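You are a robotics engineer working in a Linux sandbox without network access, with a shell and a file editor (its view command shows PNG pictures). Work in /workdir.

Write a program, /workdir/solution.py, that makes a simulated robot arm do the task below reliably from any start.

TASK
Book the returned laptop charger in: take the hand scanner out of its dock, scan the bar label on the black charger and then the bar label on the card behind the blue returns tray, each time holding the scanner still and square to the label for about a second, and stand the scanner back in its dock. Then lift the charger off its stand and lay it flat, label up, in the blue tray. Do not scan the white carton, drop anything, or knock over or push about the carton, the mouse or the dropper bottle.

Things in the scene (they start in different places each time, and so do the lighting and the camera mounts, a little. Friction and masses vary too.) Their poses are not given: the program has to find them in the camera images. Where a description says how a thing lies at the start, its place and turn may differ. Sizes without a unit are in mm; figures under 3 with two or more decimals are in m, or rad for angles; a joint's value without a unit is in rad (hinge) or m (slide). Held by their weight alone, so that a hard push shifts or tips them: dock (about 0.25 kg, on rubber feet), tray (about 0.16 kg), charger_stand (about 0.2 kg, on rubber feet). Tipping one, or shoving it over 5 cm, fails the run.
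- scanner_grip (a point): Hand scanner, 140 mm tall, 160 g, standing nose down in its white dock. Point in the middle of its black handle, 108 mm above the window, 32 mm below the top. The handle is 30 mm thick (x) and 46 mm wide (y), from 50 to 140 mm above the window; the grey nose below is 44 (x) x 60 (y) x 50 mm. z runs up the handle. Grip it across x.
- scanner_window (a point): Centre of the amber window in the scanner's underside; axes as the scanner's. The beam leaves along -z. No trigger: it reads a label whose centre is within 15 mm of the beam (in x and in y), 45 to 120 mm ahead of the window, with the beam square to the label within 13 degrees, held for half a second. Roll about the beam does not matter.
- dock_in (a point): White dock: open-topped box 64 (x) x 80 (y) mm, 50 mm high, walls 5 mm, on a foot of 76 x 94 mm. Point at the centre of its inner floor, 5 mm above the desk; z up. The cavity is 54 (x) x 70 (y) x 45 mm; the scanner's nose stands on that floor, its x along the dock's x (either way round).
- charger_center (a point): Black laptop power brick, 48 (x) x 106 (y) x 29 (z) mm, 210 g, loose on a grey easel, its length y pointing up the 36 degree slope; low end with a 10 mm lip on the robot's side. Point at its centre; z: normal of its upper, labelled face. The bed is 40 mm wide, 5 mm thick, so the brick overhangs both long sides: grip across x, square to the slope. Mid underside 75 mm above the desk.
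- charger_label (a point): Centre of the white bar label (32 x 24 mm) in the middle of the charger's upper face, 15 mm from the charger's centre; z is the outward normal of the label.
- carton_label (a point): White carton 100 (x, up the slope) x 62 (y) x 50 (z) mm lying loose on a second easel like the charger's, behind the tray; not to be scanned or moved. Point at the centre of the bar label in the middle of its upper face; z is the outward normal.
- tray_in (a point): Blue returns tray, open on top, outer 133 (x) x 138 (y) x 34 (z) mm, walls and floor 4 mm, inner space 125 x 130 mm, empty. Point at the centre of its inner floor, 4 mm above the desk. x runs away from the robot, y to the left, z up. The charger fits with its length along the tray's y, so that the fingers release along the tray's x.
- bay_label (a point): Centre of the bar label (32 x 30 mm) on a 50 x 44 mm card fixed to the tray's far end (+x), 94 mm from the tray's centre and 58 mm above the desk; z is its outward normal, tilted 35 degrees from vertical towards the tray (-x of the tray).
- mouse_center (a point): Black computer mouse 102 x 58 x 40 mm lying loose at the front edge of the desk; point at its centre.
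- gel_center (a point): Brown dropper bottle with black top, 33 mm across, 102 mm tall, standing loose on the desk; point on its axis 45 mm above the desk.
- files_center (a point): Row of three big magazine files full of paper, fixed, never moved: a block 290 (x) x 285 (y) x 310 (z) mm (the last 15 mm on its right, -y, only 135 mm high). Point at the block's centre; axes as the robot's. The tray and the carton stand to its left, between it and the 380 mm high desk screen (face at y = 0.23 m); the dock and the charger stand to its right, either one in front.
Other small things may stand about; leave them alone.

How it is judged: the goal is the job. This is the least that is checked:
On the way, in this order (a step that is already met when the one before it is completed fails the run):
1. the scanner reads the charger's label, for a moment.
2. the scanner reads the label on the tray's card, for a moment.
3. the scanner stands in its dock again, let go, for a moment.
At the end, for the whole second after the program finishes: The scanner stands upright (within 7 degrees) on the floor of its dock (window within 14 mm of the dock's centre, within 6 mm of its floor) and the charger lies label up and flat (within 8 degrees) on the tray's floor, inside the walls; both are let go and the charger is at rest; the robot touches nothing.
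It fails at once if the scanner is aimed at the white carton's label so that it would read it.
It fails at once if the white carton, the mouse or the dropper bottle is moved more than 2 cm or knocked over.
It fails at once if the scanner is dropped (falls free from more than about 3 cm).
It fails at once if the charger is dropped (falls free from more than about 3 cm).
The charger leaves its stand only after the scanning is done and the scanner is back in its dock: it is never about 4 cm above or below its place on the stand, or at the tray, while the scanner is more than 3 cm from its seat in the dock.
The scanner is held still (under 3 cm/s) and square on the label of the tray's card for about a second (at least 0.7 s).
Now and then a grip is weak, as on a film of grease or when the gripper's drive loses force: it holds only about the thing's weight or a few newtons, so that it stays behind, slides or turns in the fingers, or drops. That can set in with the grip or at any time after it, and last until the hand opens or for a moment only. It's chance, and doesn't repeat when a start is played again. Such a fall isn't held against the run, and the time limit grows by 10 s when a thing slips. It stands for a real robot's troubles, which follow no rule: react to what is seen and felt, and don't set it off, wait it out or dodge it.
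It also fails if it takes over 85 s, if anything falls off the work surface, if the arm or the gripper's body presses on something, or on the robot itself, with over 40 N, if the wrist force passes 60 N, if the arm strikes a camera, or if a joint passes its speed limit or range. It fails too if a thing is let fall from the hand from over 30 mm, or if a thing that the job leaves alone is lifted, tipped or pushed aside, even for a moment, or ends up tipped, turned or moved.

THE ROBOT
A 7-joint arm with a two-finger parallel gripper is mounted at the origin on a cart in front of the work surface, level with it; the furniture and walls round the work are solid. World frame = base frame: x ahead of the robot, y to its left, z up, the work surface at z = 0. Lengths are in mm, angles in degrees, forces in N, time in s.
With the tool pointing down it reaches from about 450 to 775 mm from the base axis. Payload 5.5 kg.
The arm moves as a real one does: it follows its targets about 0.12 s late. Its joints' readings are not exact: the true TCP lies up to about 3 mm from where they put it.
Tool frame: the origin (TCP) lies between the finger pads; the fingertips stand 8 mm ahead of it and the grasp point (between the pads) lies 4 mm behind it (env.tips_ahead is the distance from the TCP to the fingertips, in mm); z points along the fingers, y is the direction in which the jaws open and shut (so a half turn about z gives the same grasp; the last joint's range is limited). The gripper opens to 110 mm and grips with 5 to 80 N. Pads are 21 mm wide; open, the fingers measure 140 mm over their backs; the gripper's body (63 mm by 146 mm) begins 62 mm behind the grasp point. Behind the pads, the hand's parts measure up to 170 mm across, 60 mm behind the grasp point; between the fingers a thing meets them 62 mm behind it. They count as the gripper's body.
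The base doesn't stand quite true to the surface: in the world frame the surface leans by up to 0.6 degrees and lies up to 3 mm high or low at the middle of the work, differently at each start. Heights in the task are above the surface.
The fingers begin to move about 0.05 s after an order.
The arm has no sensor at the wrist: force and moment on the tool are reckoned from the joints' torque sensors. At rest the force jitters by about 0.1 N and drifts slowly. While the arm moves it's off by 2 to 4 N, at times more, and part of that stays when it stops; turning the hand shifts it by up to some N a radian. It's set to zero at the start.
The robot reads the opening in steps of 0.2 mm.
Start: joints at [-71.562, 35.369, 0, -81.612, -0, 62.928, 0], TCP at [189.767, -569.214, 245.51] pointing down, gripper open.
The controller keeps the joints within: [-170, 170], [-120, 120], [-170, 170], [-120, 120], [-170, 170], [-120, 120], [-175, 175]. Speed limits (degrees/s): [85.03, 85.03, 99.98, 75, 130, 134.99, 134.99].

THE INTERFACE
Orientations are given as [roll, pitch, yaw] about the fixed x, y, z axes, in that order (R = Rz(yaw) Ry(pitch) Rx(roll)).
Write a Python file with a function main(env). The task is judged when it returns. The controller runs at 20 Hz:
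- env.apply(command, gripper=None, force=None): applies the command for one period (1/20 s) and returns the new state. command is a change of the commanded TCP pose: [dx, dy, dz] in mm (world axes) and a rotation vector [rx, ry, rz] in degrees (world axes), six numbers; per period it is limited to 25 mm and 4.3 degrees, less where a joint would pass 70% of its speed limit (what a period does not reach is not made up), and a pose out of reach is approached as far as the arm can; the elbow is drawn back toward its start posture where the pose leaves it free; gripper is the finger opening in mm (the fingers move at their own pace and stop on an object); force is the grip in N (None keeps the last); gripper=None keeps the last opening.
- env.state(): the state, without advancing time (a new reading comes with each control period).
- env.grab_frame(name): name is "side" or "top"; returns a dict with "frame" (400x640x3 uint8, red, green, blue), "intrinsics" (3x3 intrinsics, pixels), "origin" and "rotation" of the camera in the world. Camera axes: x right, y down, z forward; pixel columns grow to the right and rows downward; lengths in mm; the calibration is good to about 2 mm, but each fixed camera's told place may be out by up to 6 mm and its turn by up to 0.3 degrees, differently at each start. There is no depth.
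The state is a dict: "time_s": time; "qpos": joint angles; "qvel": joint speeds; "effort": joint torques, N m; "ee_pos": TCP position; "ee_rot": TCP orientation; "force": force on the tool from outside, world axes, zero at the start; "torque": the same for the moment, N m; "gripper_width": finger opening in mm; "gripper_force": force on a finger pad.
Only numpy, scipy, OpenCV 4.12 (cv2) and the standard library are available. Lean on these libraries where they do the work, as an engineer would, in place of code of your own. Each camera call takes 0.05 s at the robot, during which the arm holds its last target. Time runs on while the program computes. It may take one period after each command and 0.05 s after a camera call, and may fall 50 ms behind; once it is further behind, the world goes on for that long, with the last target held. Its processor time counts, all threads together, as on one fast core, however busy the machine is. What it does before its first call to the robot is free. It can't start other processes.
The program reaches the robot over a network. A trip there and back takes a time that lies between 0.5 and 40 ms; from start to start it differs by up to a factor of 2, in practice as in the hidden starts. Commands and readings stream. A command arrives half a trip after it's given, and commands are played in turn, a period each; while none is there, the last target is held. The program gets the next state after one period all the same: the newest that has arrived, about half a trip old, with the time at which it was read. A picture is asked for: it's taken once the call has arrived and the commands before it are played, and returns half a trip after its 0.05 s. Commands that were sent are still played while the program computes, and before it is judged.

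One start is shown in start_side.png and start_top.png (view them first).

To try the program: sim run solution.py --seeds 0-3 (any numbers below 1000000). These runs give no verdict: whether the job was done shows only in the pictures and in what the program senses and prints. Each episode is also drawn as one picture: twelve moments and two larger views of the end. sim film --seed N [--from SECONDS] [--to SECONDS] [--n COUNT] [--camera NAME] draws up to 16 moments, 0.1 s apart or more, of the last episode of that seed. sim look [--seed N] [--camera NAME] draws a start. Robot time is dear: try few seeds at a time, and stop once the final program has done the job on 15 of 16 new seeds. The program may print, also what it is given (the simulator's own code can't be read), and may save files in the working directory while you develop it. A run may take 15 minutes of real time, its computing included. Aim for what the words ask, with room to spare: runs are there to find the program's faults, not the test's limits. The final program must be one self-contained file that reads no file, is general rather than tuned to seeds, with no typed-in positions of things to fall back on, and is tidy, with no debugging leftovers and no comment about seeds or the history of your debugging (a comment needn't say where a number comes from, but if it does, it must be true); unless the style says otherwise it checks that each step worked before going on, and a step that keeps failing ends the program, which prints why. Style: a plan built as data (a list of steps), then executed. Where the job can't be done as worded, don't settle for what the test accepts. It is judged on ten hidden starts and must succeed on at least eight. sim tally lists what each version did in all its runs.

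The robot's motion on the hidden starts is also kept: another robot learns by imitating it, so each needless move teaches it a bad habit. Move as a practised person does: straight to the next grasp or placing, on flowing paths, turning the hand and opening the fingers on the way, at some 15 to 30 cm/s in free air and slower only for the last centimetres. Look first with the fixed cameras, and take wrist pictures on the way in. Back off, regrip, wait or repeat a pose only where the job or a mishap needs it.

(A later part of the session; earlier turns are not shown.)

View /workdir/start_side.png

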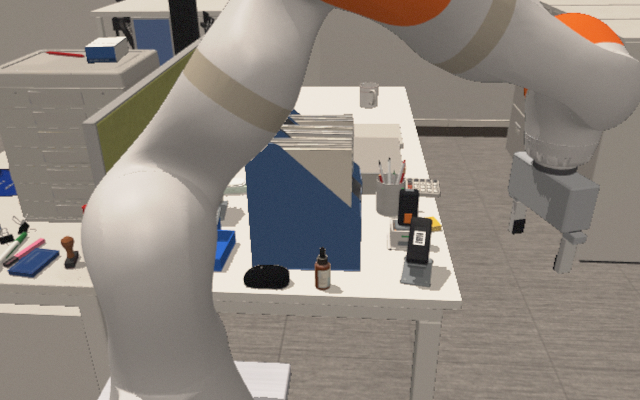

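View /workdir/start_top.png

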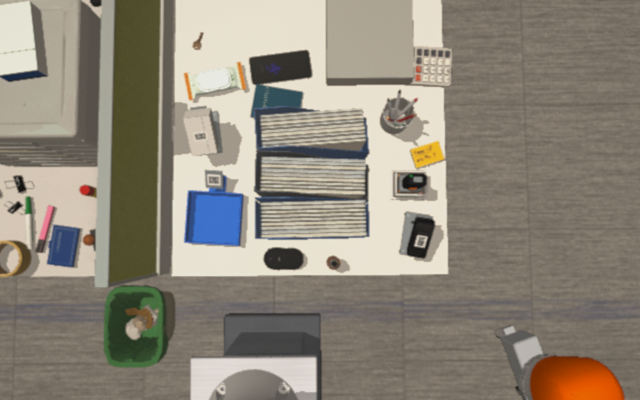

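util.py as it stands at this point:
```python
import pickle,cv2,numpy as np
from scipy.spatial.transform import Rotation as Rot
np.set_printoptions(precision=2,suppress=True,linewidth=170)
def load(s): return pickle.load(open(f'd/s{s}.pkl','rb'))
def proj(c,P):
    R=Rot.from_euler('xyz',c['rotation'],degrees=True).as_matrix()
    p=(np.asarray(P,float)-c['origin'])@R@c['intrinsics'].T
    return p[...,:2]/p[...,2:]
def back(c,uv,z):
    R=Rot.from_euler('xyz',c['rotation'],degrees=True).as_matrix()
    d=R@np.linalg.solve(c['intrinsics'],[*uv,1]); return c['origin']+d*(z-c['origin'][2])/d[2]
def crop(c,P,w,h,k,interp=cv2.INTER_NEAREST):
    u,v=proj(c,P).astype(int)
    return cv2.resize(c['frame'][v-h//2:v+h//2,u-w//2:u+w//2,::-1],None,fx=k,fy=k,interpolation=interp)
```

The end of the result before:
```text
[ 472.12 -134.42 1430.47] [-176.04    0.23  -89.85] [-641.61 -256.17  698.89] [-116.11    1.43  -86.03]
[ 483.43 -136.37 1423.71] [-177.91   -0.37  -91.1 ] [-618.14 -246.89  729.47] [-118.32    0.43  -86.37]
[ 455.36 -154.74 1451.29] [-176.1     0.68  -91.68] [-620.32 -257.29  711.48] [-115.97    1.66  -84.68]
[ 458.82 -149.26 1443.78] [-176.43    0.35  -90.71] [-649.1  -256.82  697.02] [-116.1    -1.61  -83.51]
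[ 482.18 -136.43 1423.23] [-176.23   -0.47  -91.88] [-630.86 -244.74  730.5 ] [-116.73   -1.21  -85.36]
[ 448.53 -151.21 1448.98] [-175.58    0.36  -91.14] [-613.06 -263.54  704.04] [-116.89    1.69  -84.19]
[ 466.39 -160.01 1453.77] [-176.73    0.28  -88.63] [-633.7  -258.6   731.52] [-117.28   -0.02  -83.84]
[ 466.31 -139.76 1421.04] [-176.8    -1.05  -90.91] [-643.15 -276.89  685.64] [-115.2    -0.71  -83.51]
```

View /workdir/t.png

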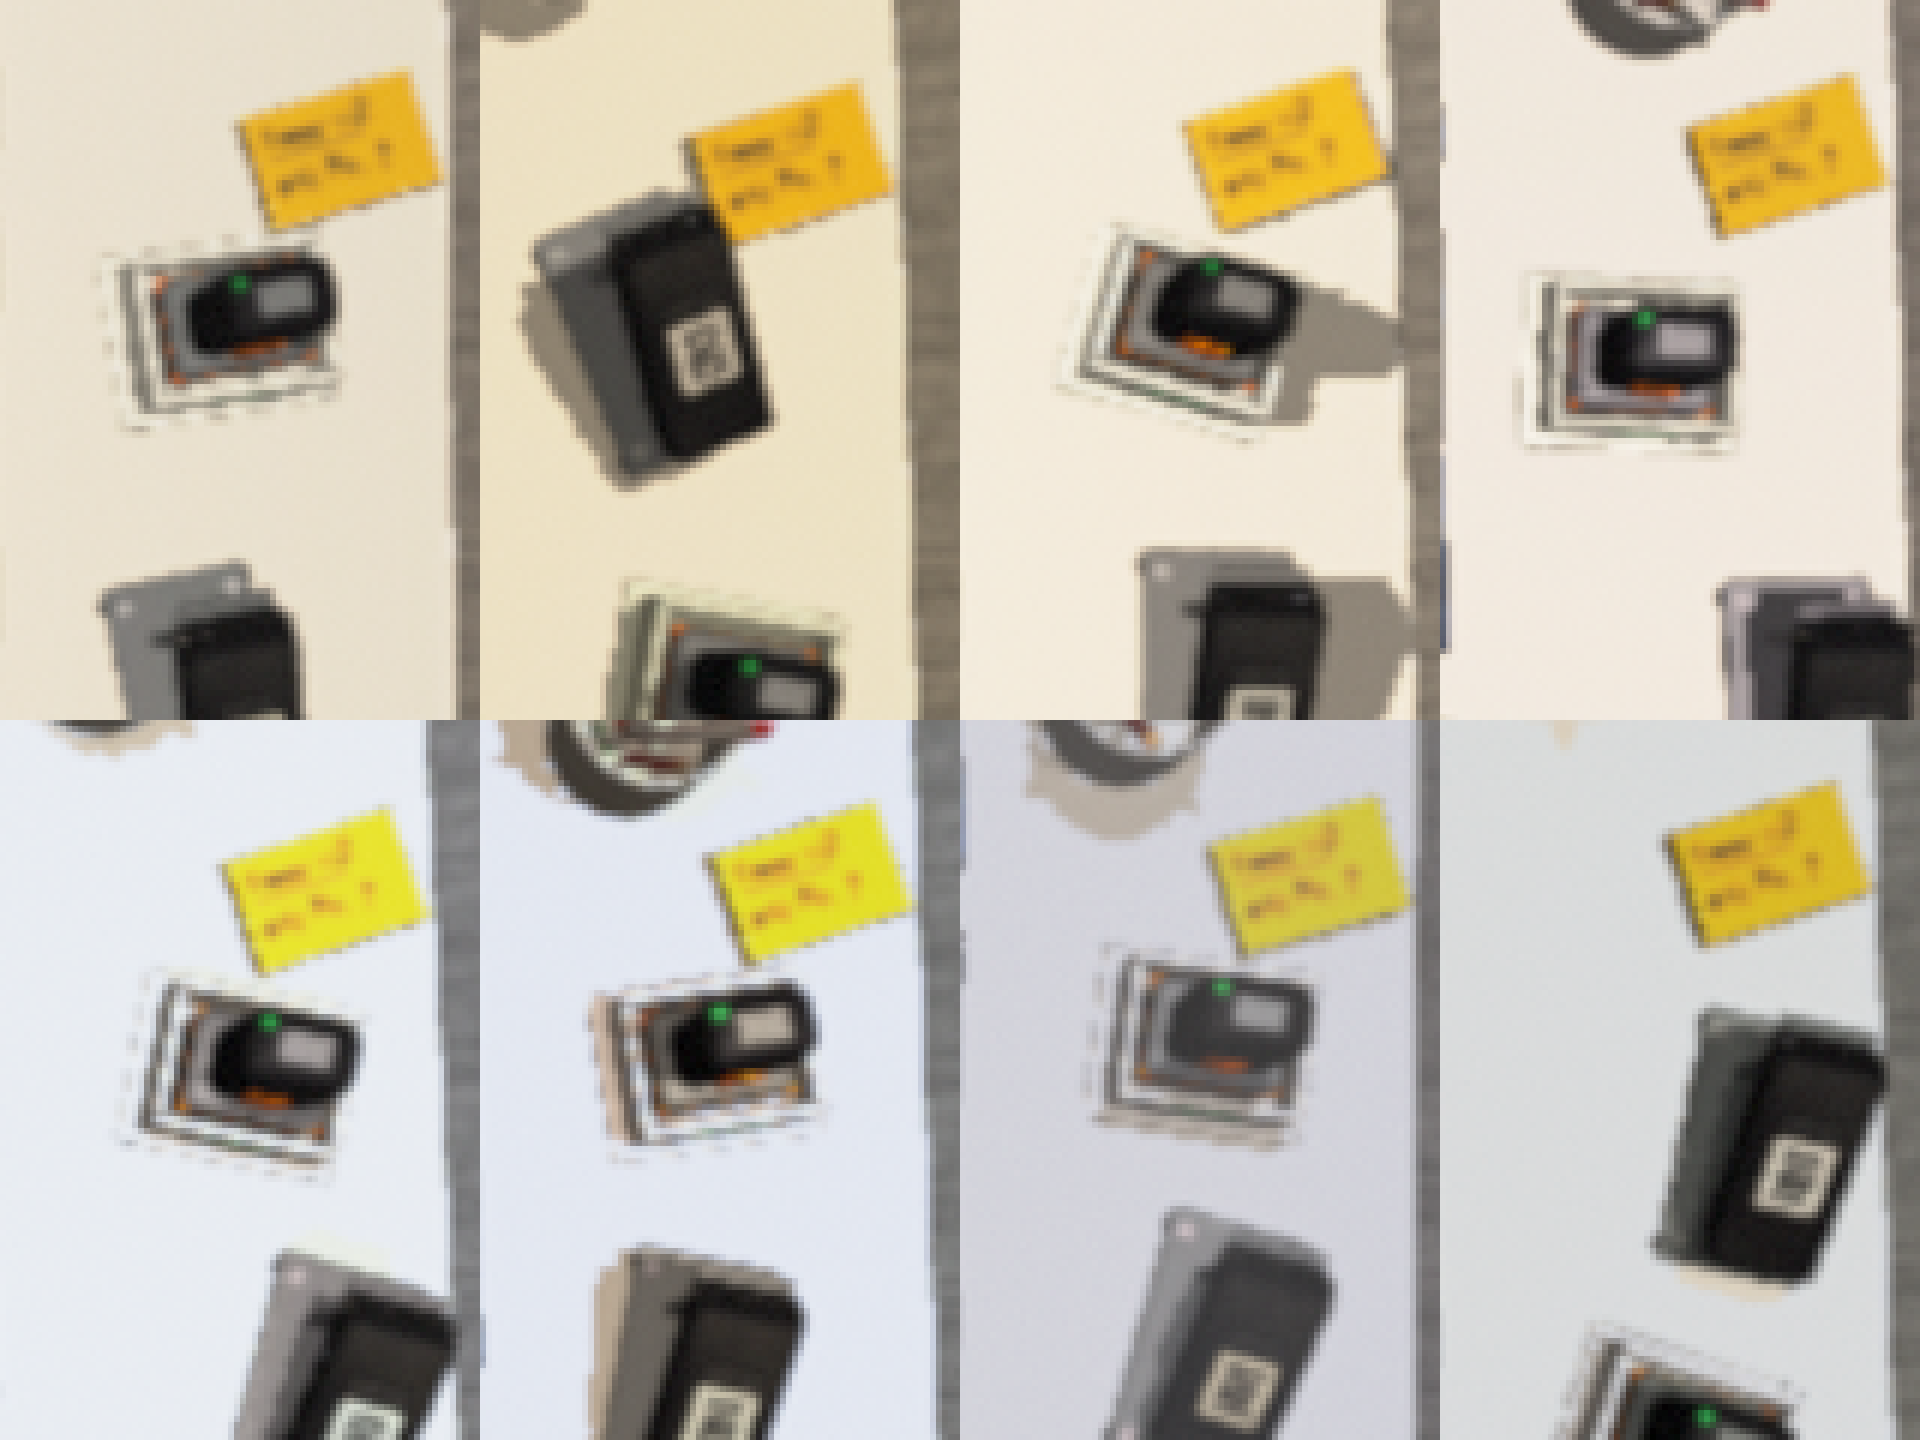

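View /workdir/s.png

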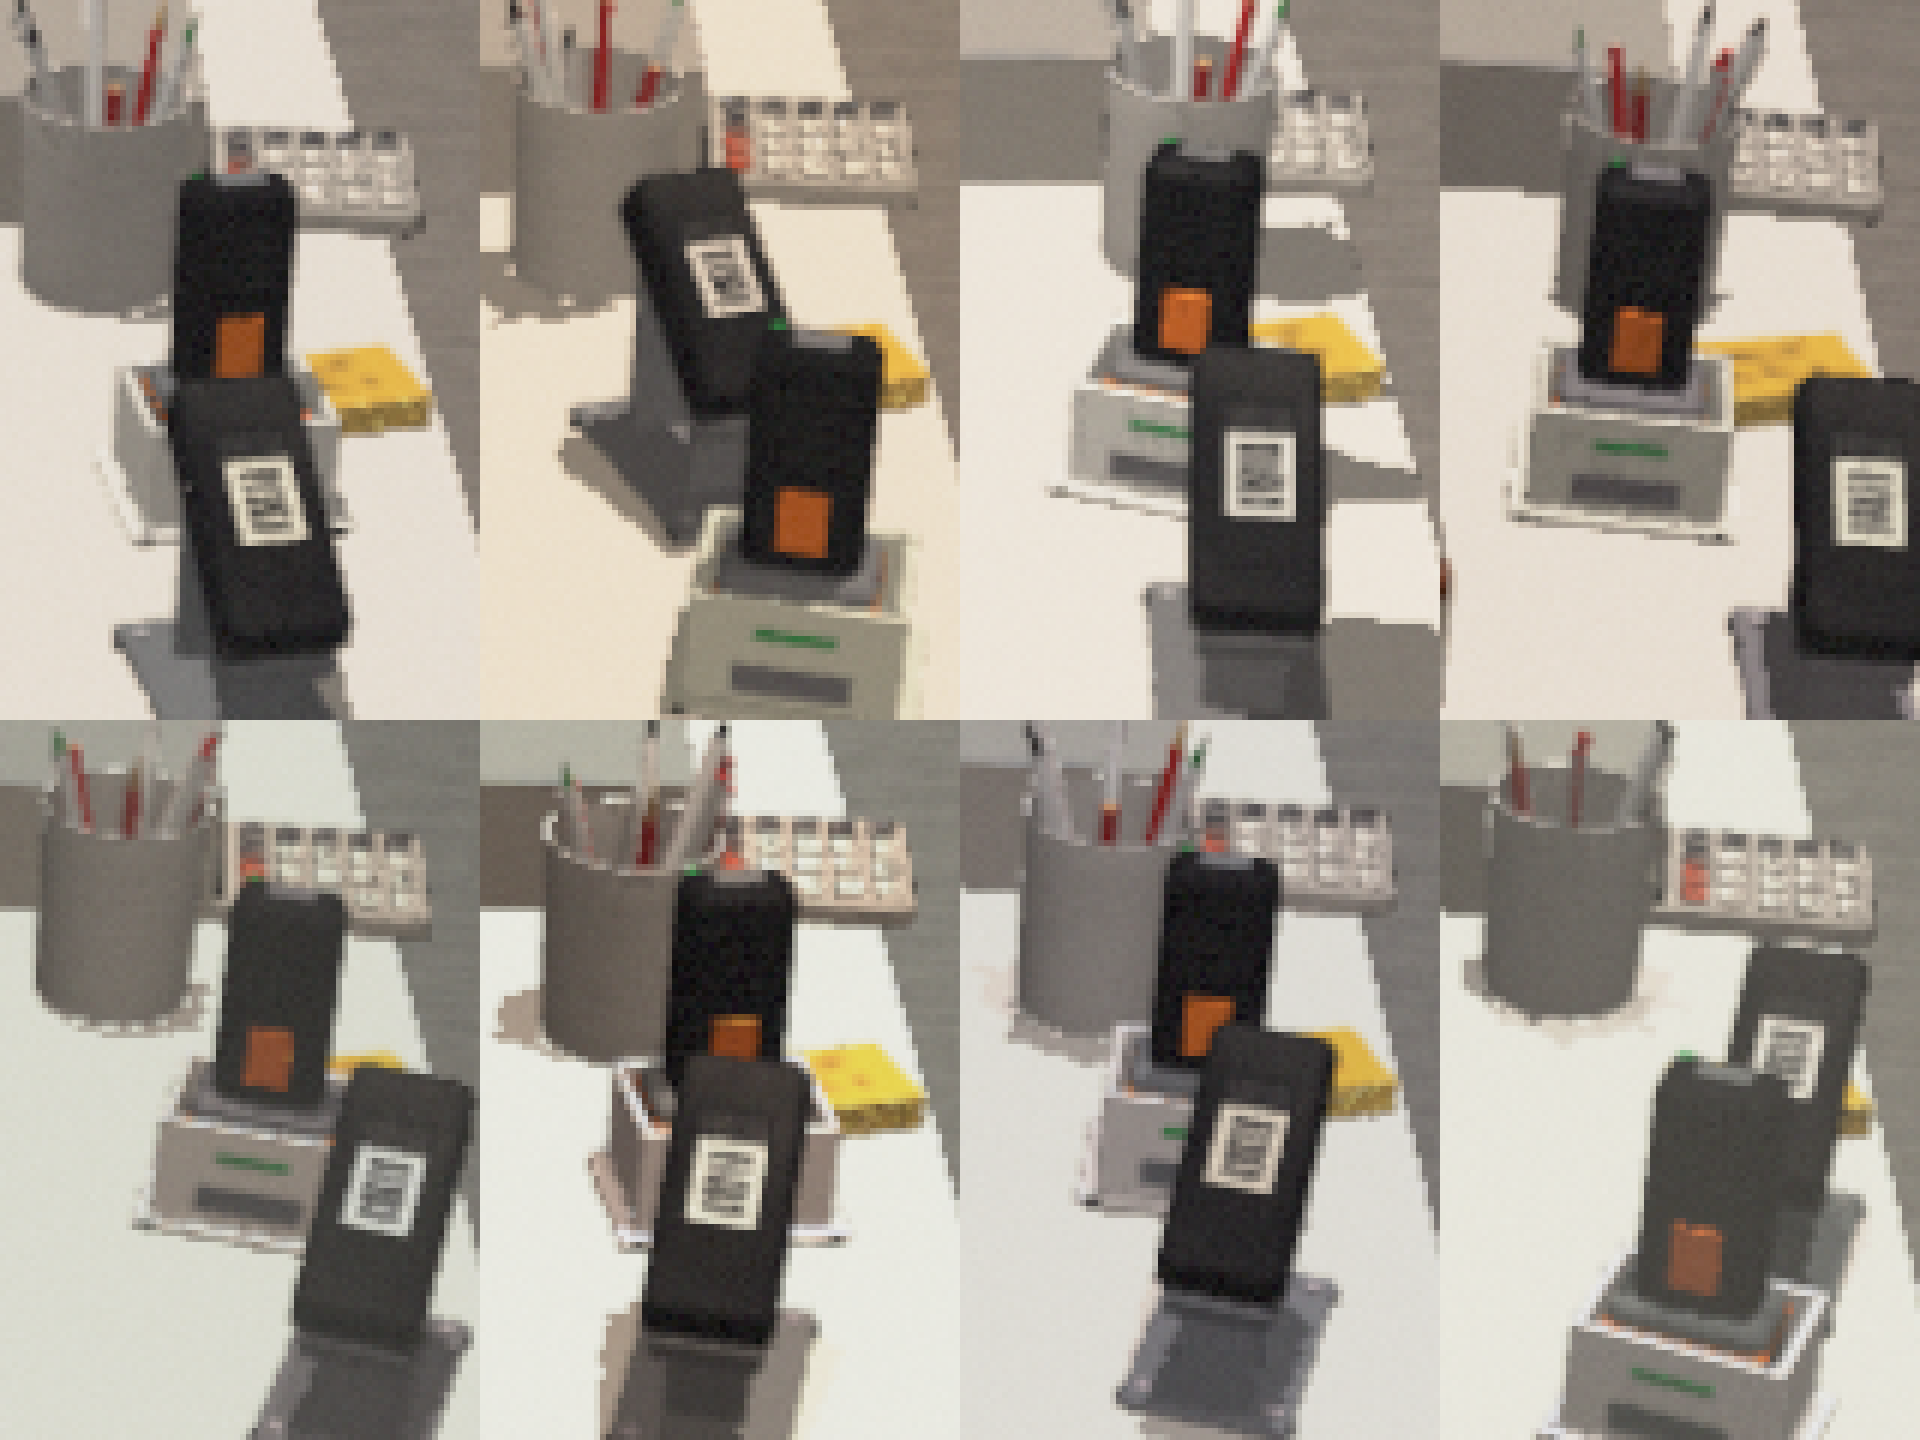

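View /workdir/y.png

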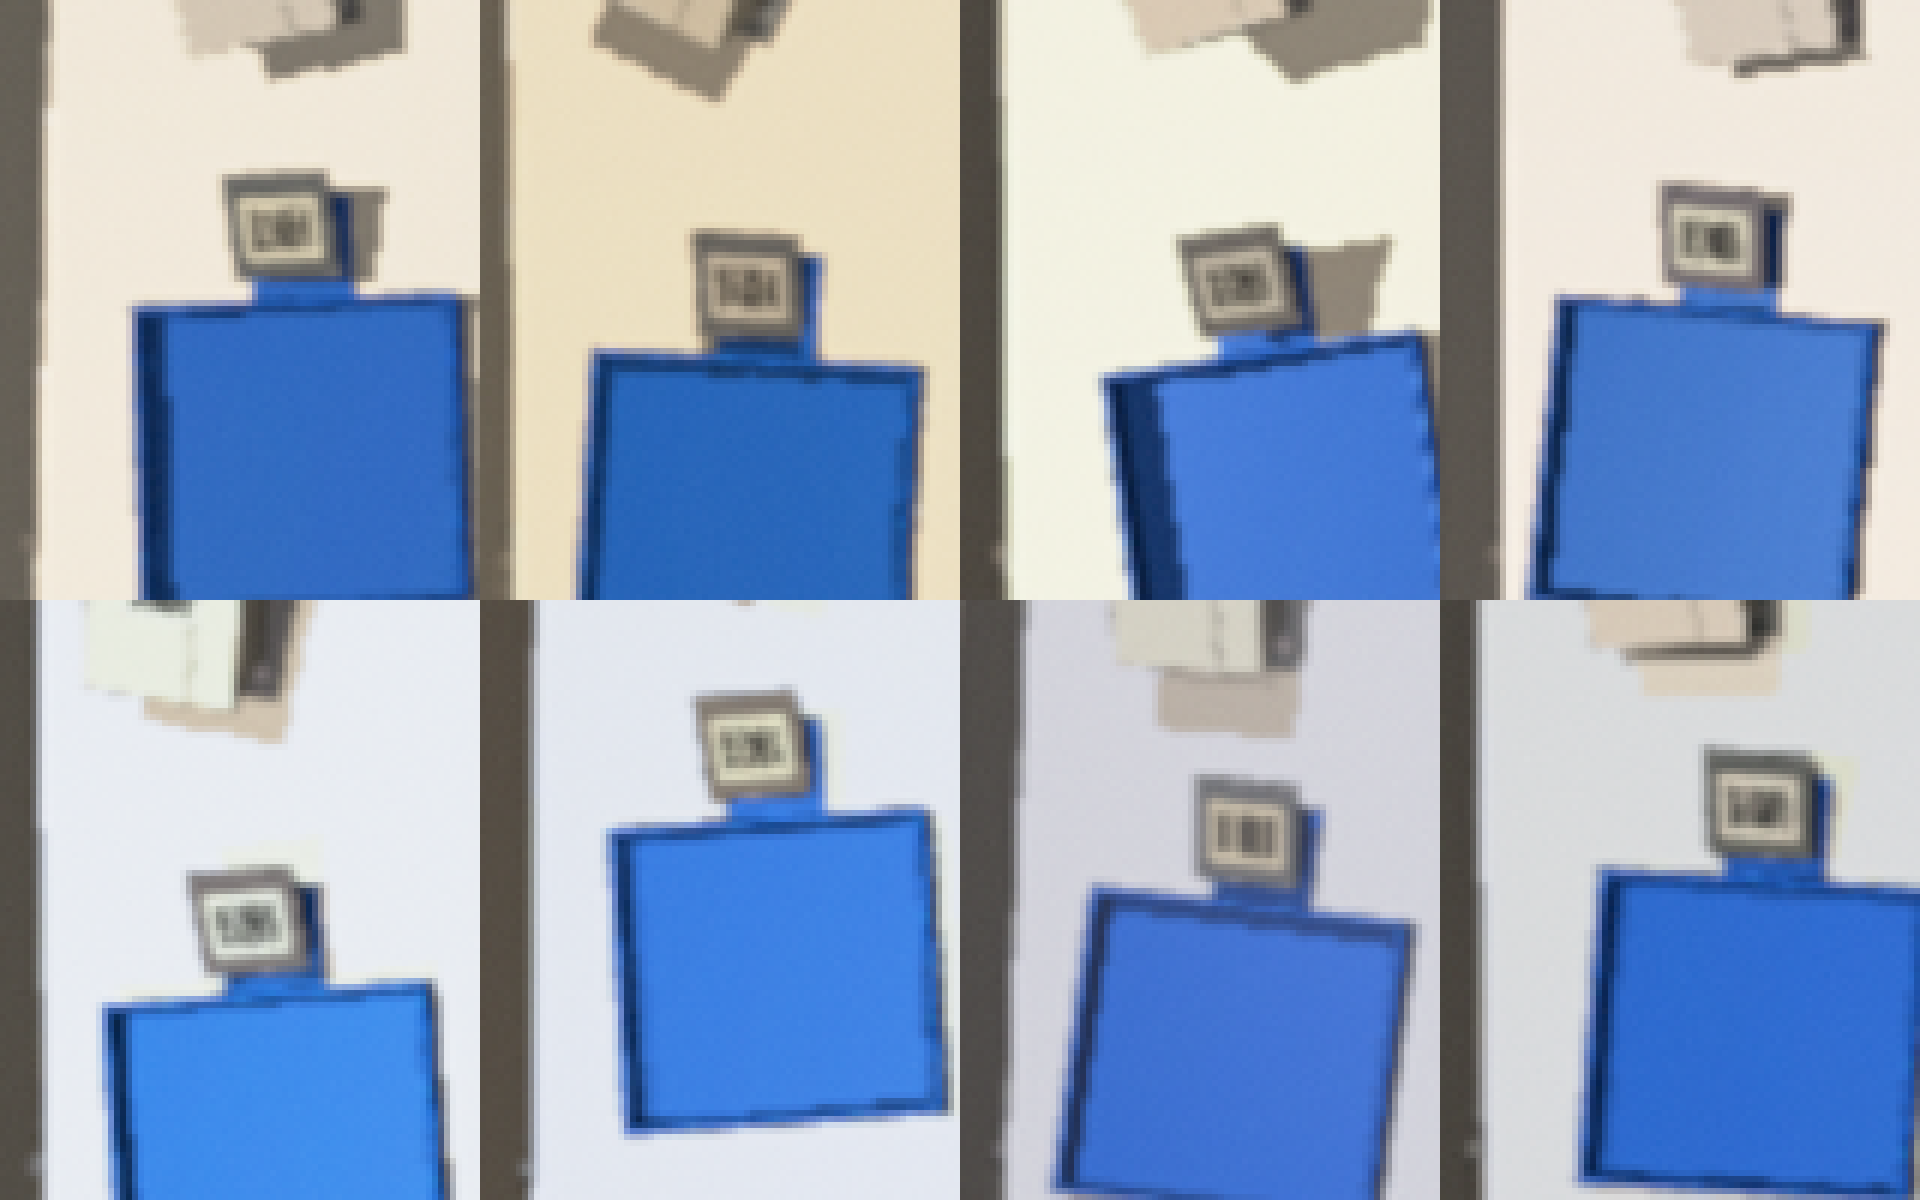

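```bash
cd /workdir; python3 - <<'E'
from util import *
D=[load(s) for s in range(8)]
L=[cv2.resize(d['top']['frame'][300:400,470:570,::-1],None,fx=4.8,fy=4.8,interpolation=cv2.INTER_CUBIC) for d in D]
M=[crop(d['side'],[190,-569,290],120,120,4,cv2.INTER_CUBIC) for d in D]
cv2.imwrite('t.png',np.vstack([np.hstack(L[:4]),np.hstack(L[4:]),np.hstack(M[:4])]))
# ortho views
def ortho(c,z,x0,x1,y0,y1,k):
    X,Y=np.meshgrid(np.arange(x1,x0,-1/k),np.arange(y1,y0,-1/k),indexing='ij')
    uv=proj(c,np.dstack([X,Y,X*0+z])).astype('f4')
    return cv2.remap(c['frame'][...,::-1].copy(),uv[...,0],uv[...,1],cv2.INTER_CUBIC)
O=[ortho(d['top'],0,0,1000,-600,300,1.4) for d in D]
m=np.mean(O,0).astype('u1')
for x in range(0,1000,100): cv2.line(m,(0,int((1000-x)*1.4)),(15,int((1000-x)*1.4)),(0,0,255)); cv2.putText(m,str(x),(15,int((1000-x)*1.4)),0,.5,(0,0,255))
for y in range(-500,300,100): cv2.line(m,(int((300-y)*1.4),0),(int((300-y)*1.4),15),(0,0,255)); cv2.putText(m,str(y),(int((300-y)*1.4),25),0,.5,(0,0,255))
cv2.imwrite('s.png',m)
for d in D:
    c=d['top']; g=c['frame'].astype('f4').mean(2)
    def edge(a,b,n):
        t=np.arange(-25,25,.25); P=np.linspace(a,b,40)[:,None]+t[None,:,None]*np.array(n)
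        uv=proj(c,P).astype('f4'); p=cv2.remap(g,uv[...,0],uv[...,1],cv2.INTER_LINEAR).mean(0)
        gr=np.abs(np.gradient(p)); i=gr.argmax(); w=gr*(abs(t-t[i])<5); return (w*t).sum()/w.sum()
    print(np.array([edge([370,200,0],[370,100,0],[1,0,0]),edge([370,-300,0],[370,-400,0],[1,0,0]),edge([390,-485,0],[420,-485,0],[0,1,0]),edge([1000,-485,0],[1030,-485,0],[0,1,0]),edge([160,100,0],[160,-100,0],[1,0,0]),edge([100,-150,0],[140,-150,0],[0,1,0]),edge([100,170,0],[140,170,0],[0,1,0])]))
E
```

View /workdir/t.png

View /workdir/s.png

```text
[ -9.88 -12.35 -14.1  -15.73  -6.65  -7.57  -8.05]
[-18.32 -18.42  -6.34  -5.1  -14.25  -2.11  -4.29]
[ -9.86 -10.03 -12.69 -13.54  -5.52  -7.05  -8.81]
[-14.81 -14.94  -8.22 -19.87  -9.7  -23.42 -19.07]
[-18.66 -21.37 -12.28 -13.24 -14.75  -5.57  -6.29]
[-14.06 -15.93 -12.36 -13.82  -9.81  -7.   -10.14]
[-15.07 -13.74 -19.58 -16.12 -10.99 -13.26 -13.31]
[-12.82 -11.07 -14.15 -13.18  -7.64  -9.98 -13.01]
```

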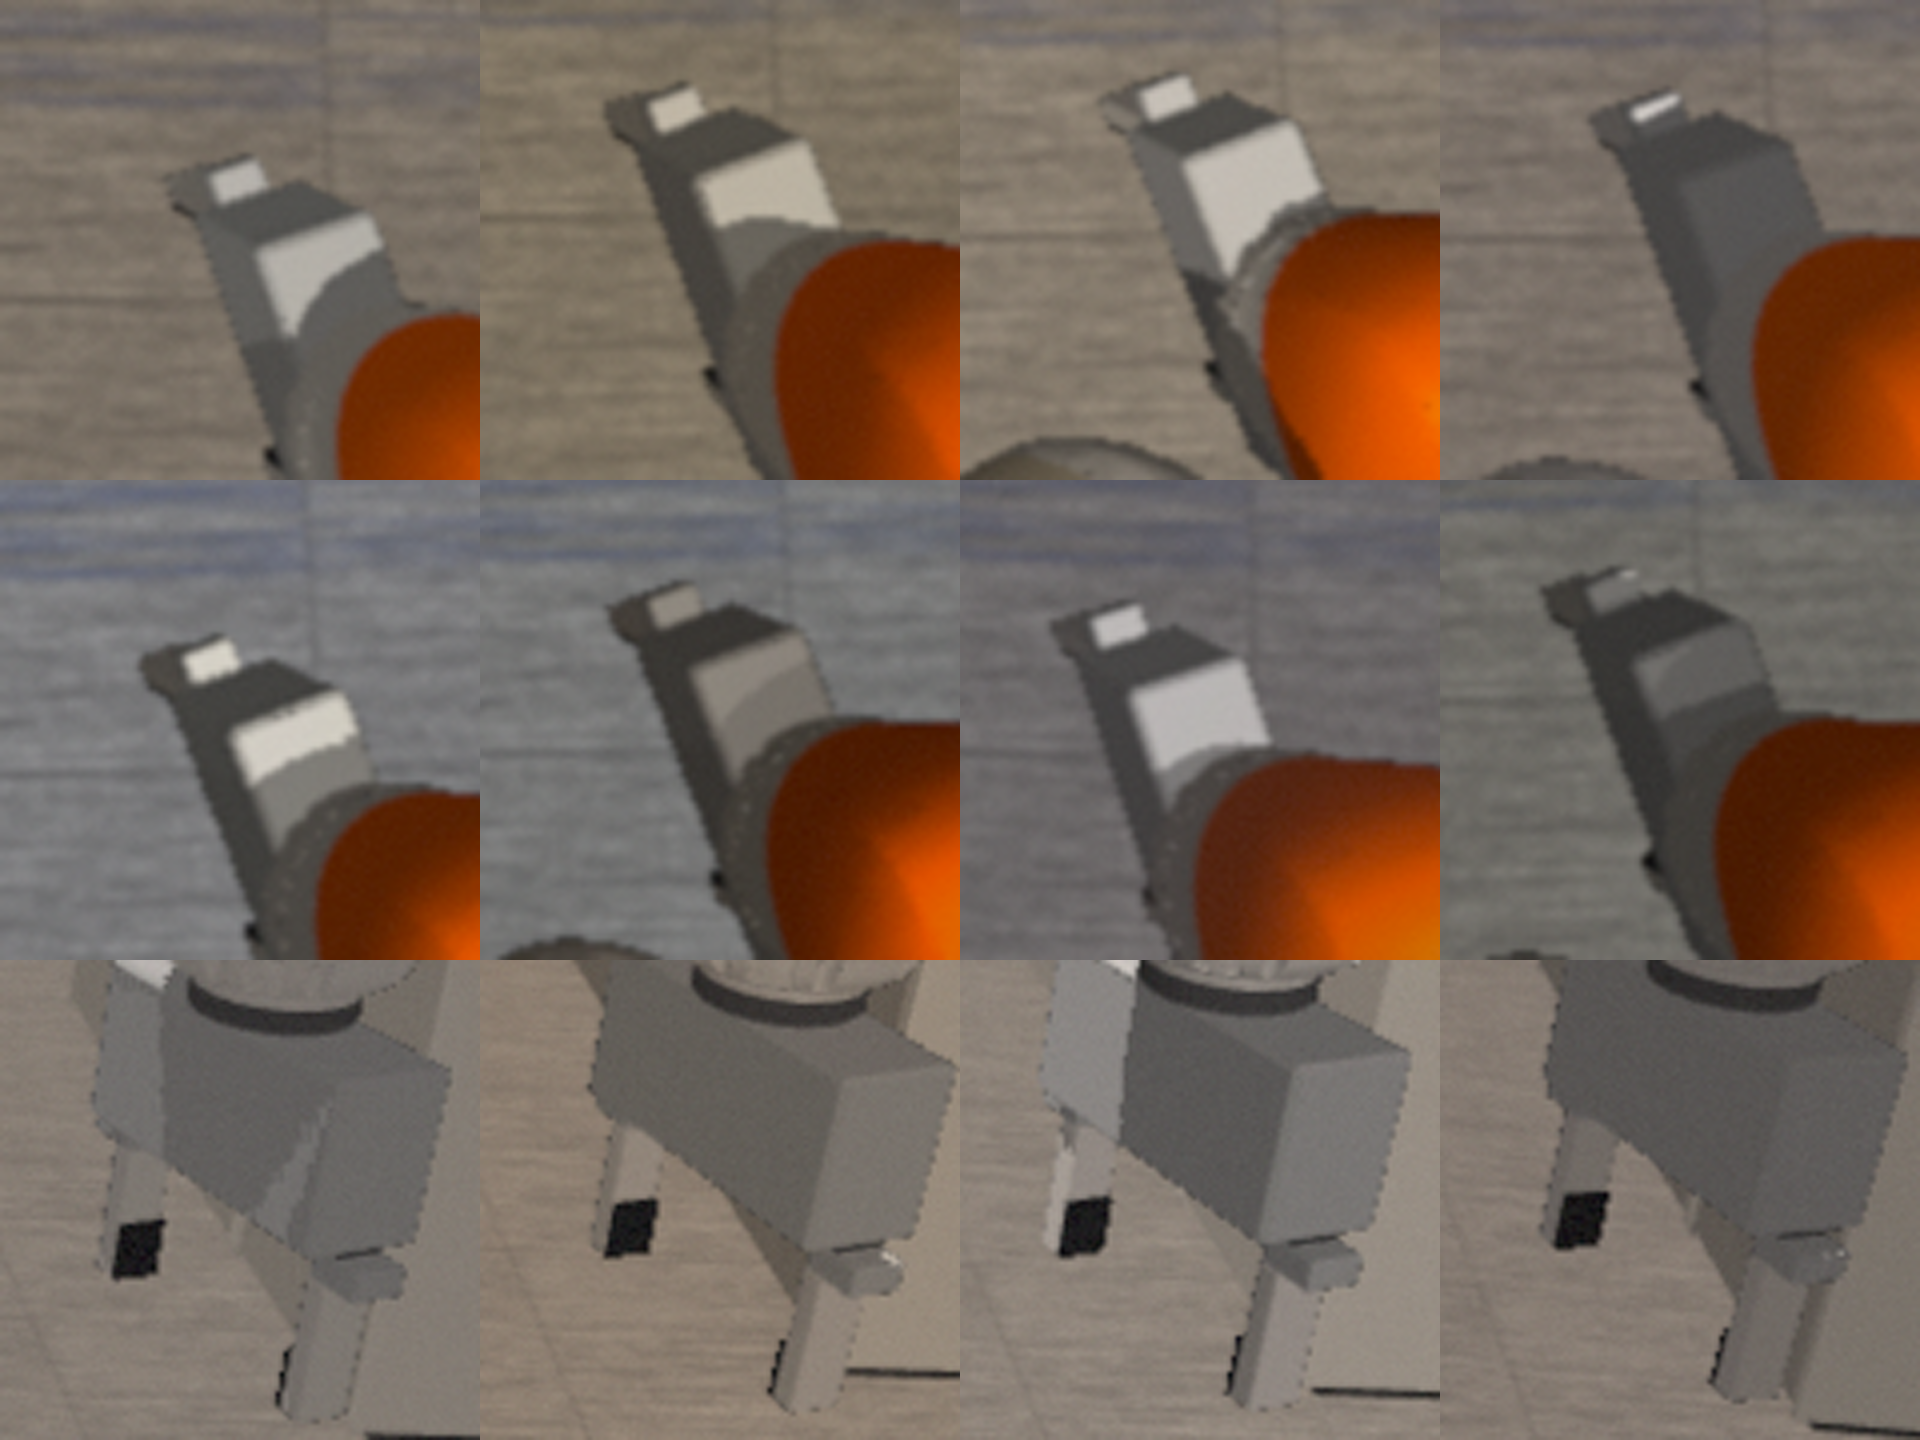

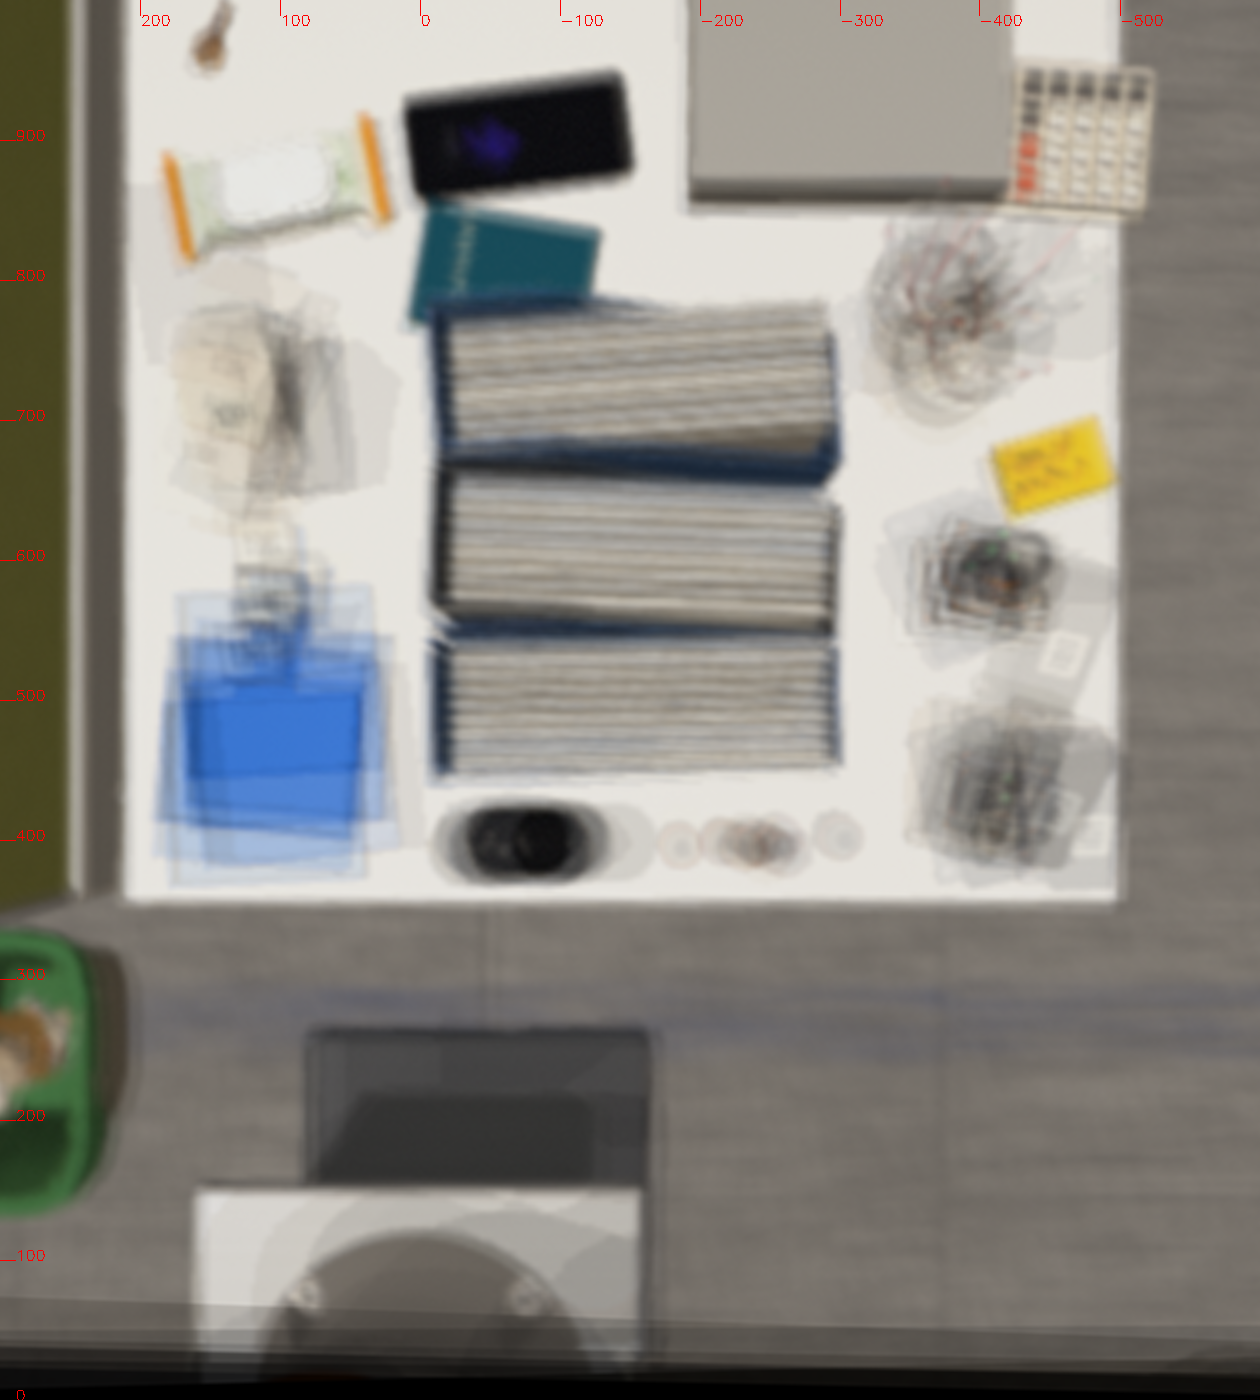

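```bash
cd /workdir; python3 - <<'E'
from util import *
D=[load(s) for s in range(8)]
def view(c,f,a0,a1,b0,b1,k):
    A,B=np.meshgrid(np.arange(a1,a0,-1/k),np.arange(b1,b0,-1/k),indexing='ij')
    uv=proj(c,f(A,B)).astype('f4')
    return cv2.remap(c['frame'][...,::-1].copy(),uv[...,0],uv[...,1],cv2.INTER_CUBIC)
def grid(m,a0,a1,b0,b1,k):
    m=m.astype('u1')
    for x in range(a0,a1,50): cv2.line(m,(0,int((a1-x)*k)),(15,int((a1-x)*k)),(0,0,255)); cv2.putText(m,str(x),(15,int((a1-x)*k)),0,.5,(0,0,255))
    for y in range(b0,b1,50): cv2.line(m,(int((b1-y)*k),0),(int((b1-y)*k),15),(0,0,255)); cv2.putText(m,str(y),(int((b1-y)*k),25),0,.5,(0,0,255))
    return m
r=(-50,400,-400,50,2)
a=grid(np.mean([view(d['side'],lambda A,B:np.dstack([A*0+450,B,A]),*r) for d in D],0),*r)
r=(350,800,-400,50,2)
b=grid(np.mean([view(d['top'],lambda A,B:np.dstack([A,B,A*0+300]),*r) for d in D],0),*r)
r=(-50,200,-250,200,2)
c=grid(np.mean([view(d['side'],lambda A,B:np.dstack([A,B,A*0]),*r) for d in D],0),*r)
e=grid(view(D[3]['top'],lambda A,B:np.dstack([A,B,A*0]),*r),*r)
cv2.imwrite('s.png',np.vstack([np.hstack([a,b]),np.hstack([c,e])]))
E
```

View /workdir/s.png

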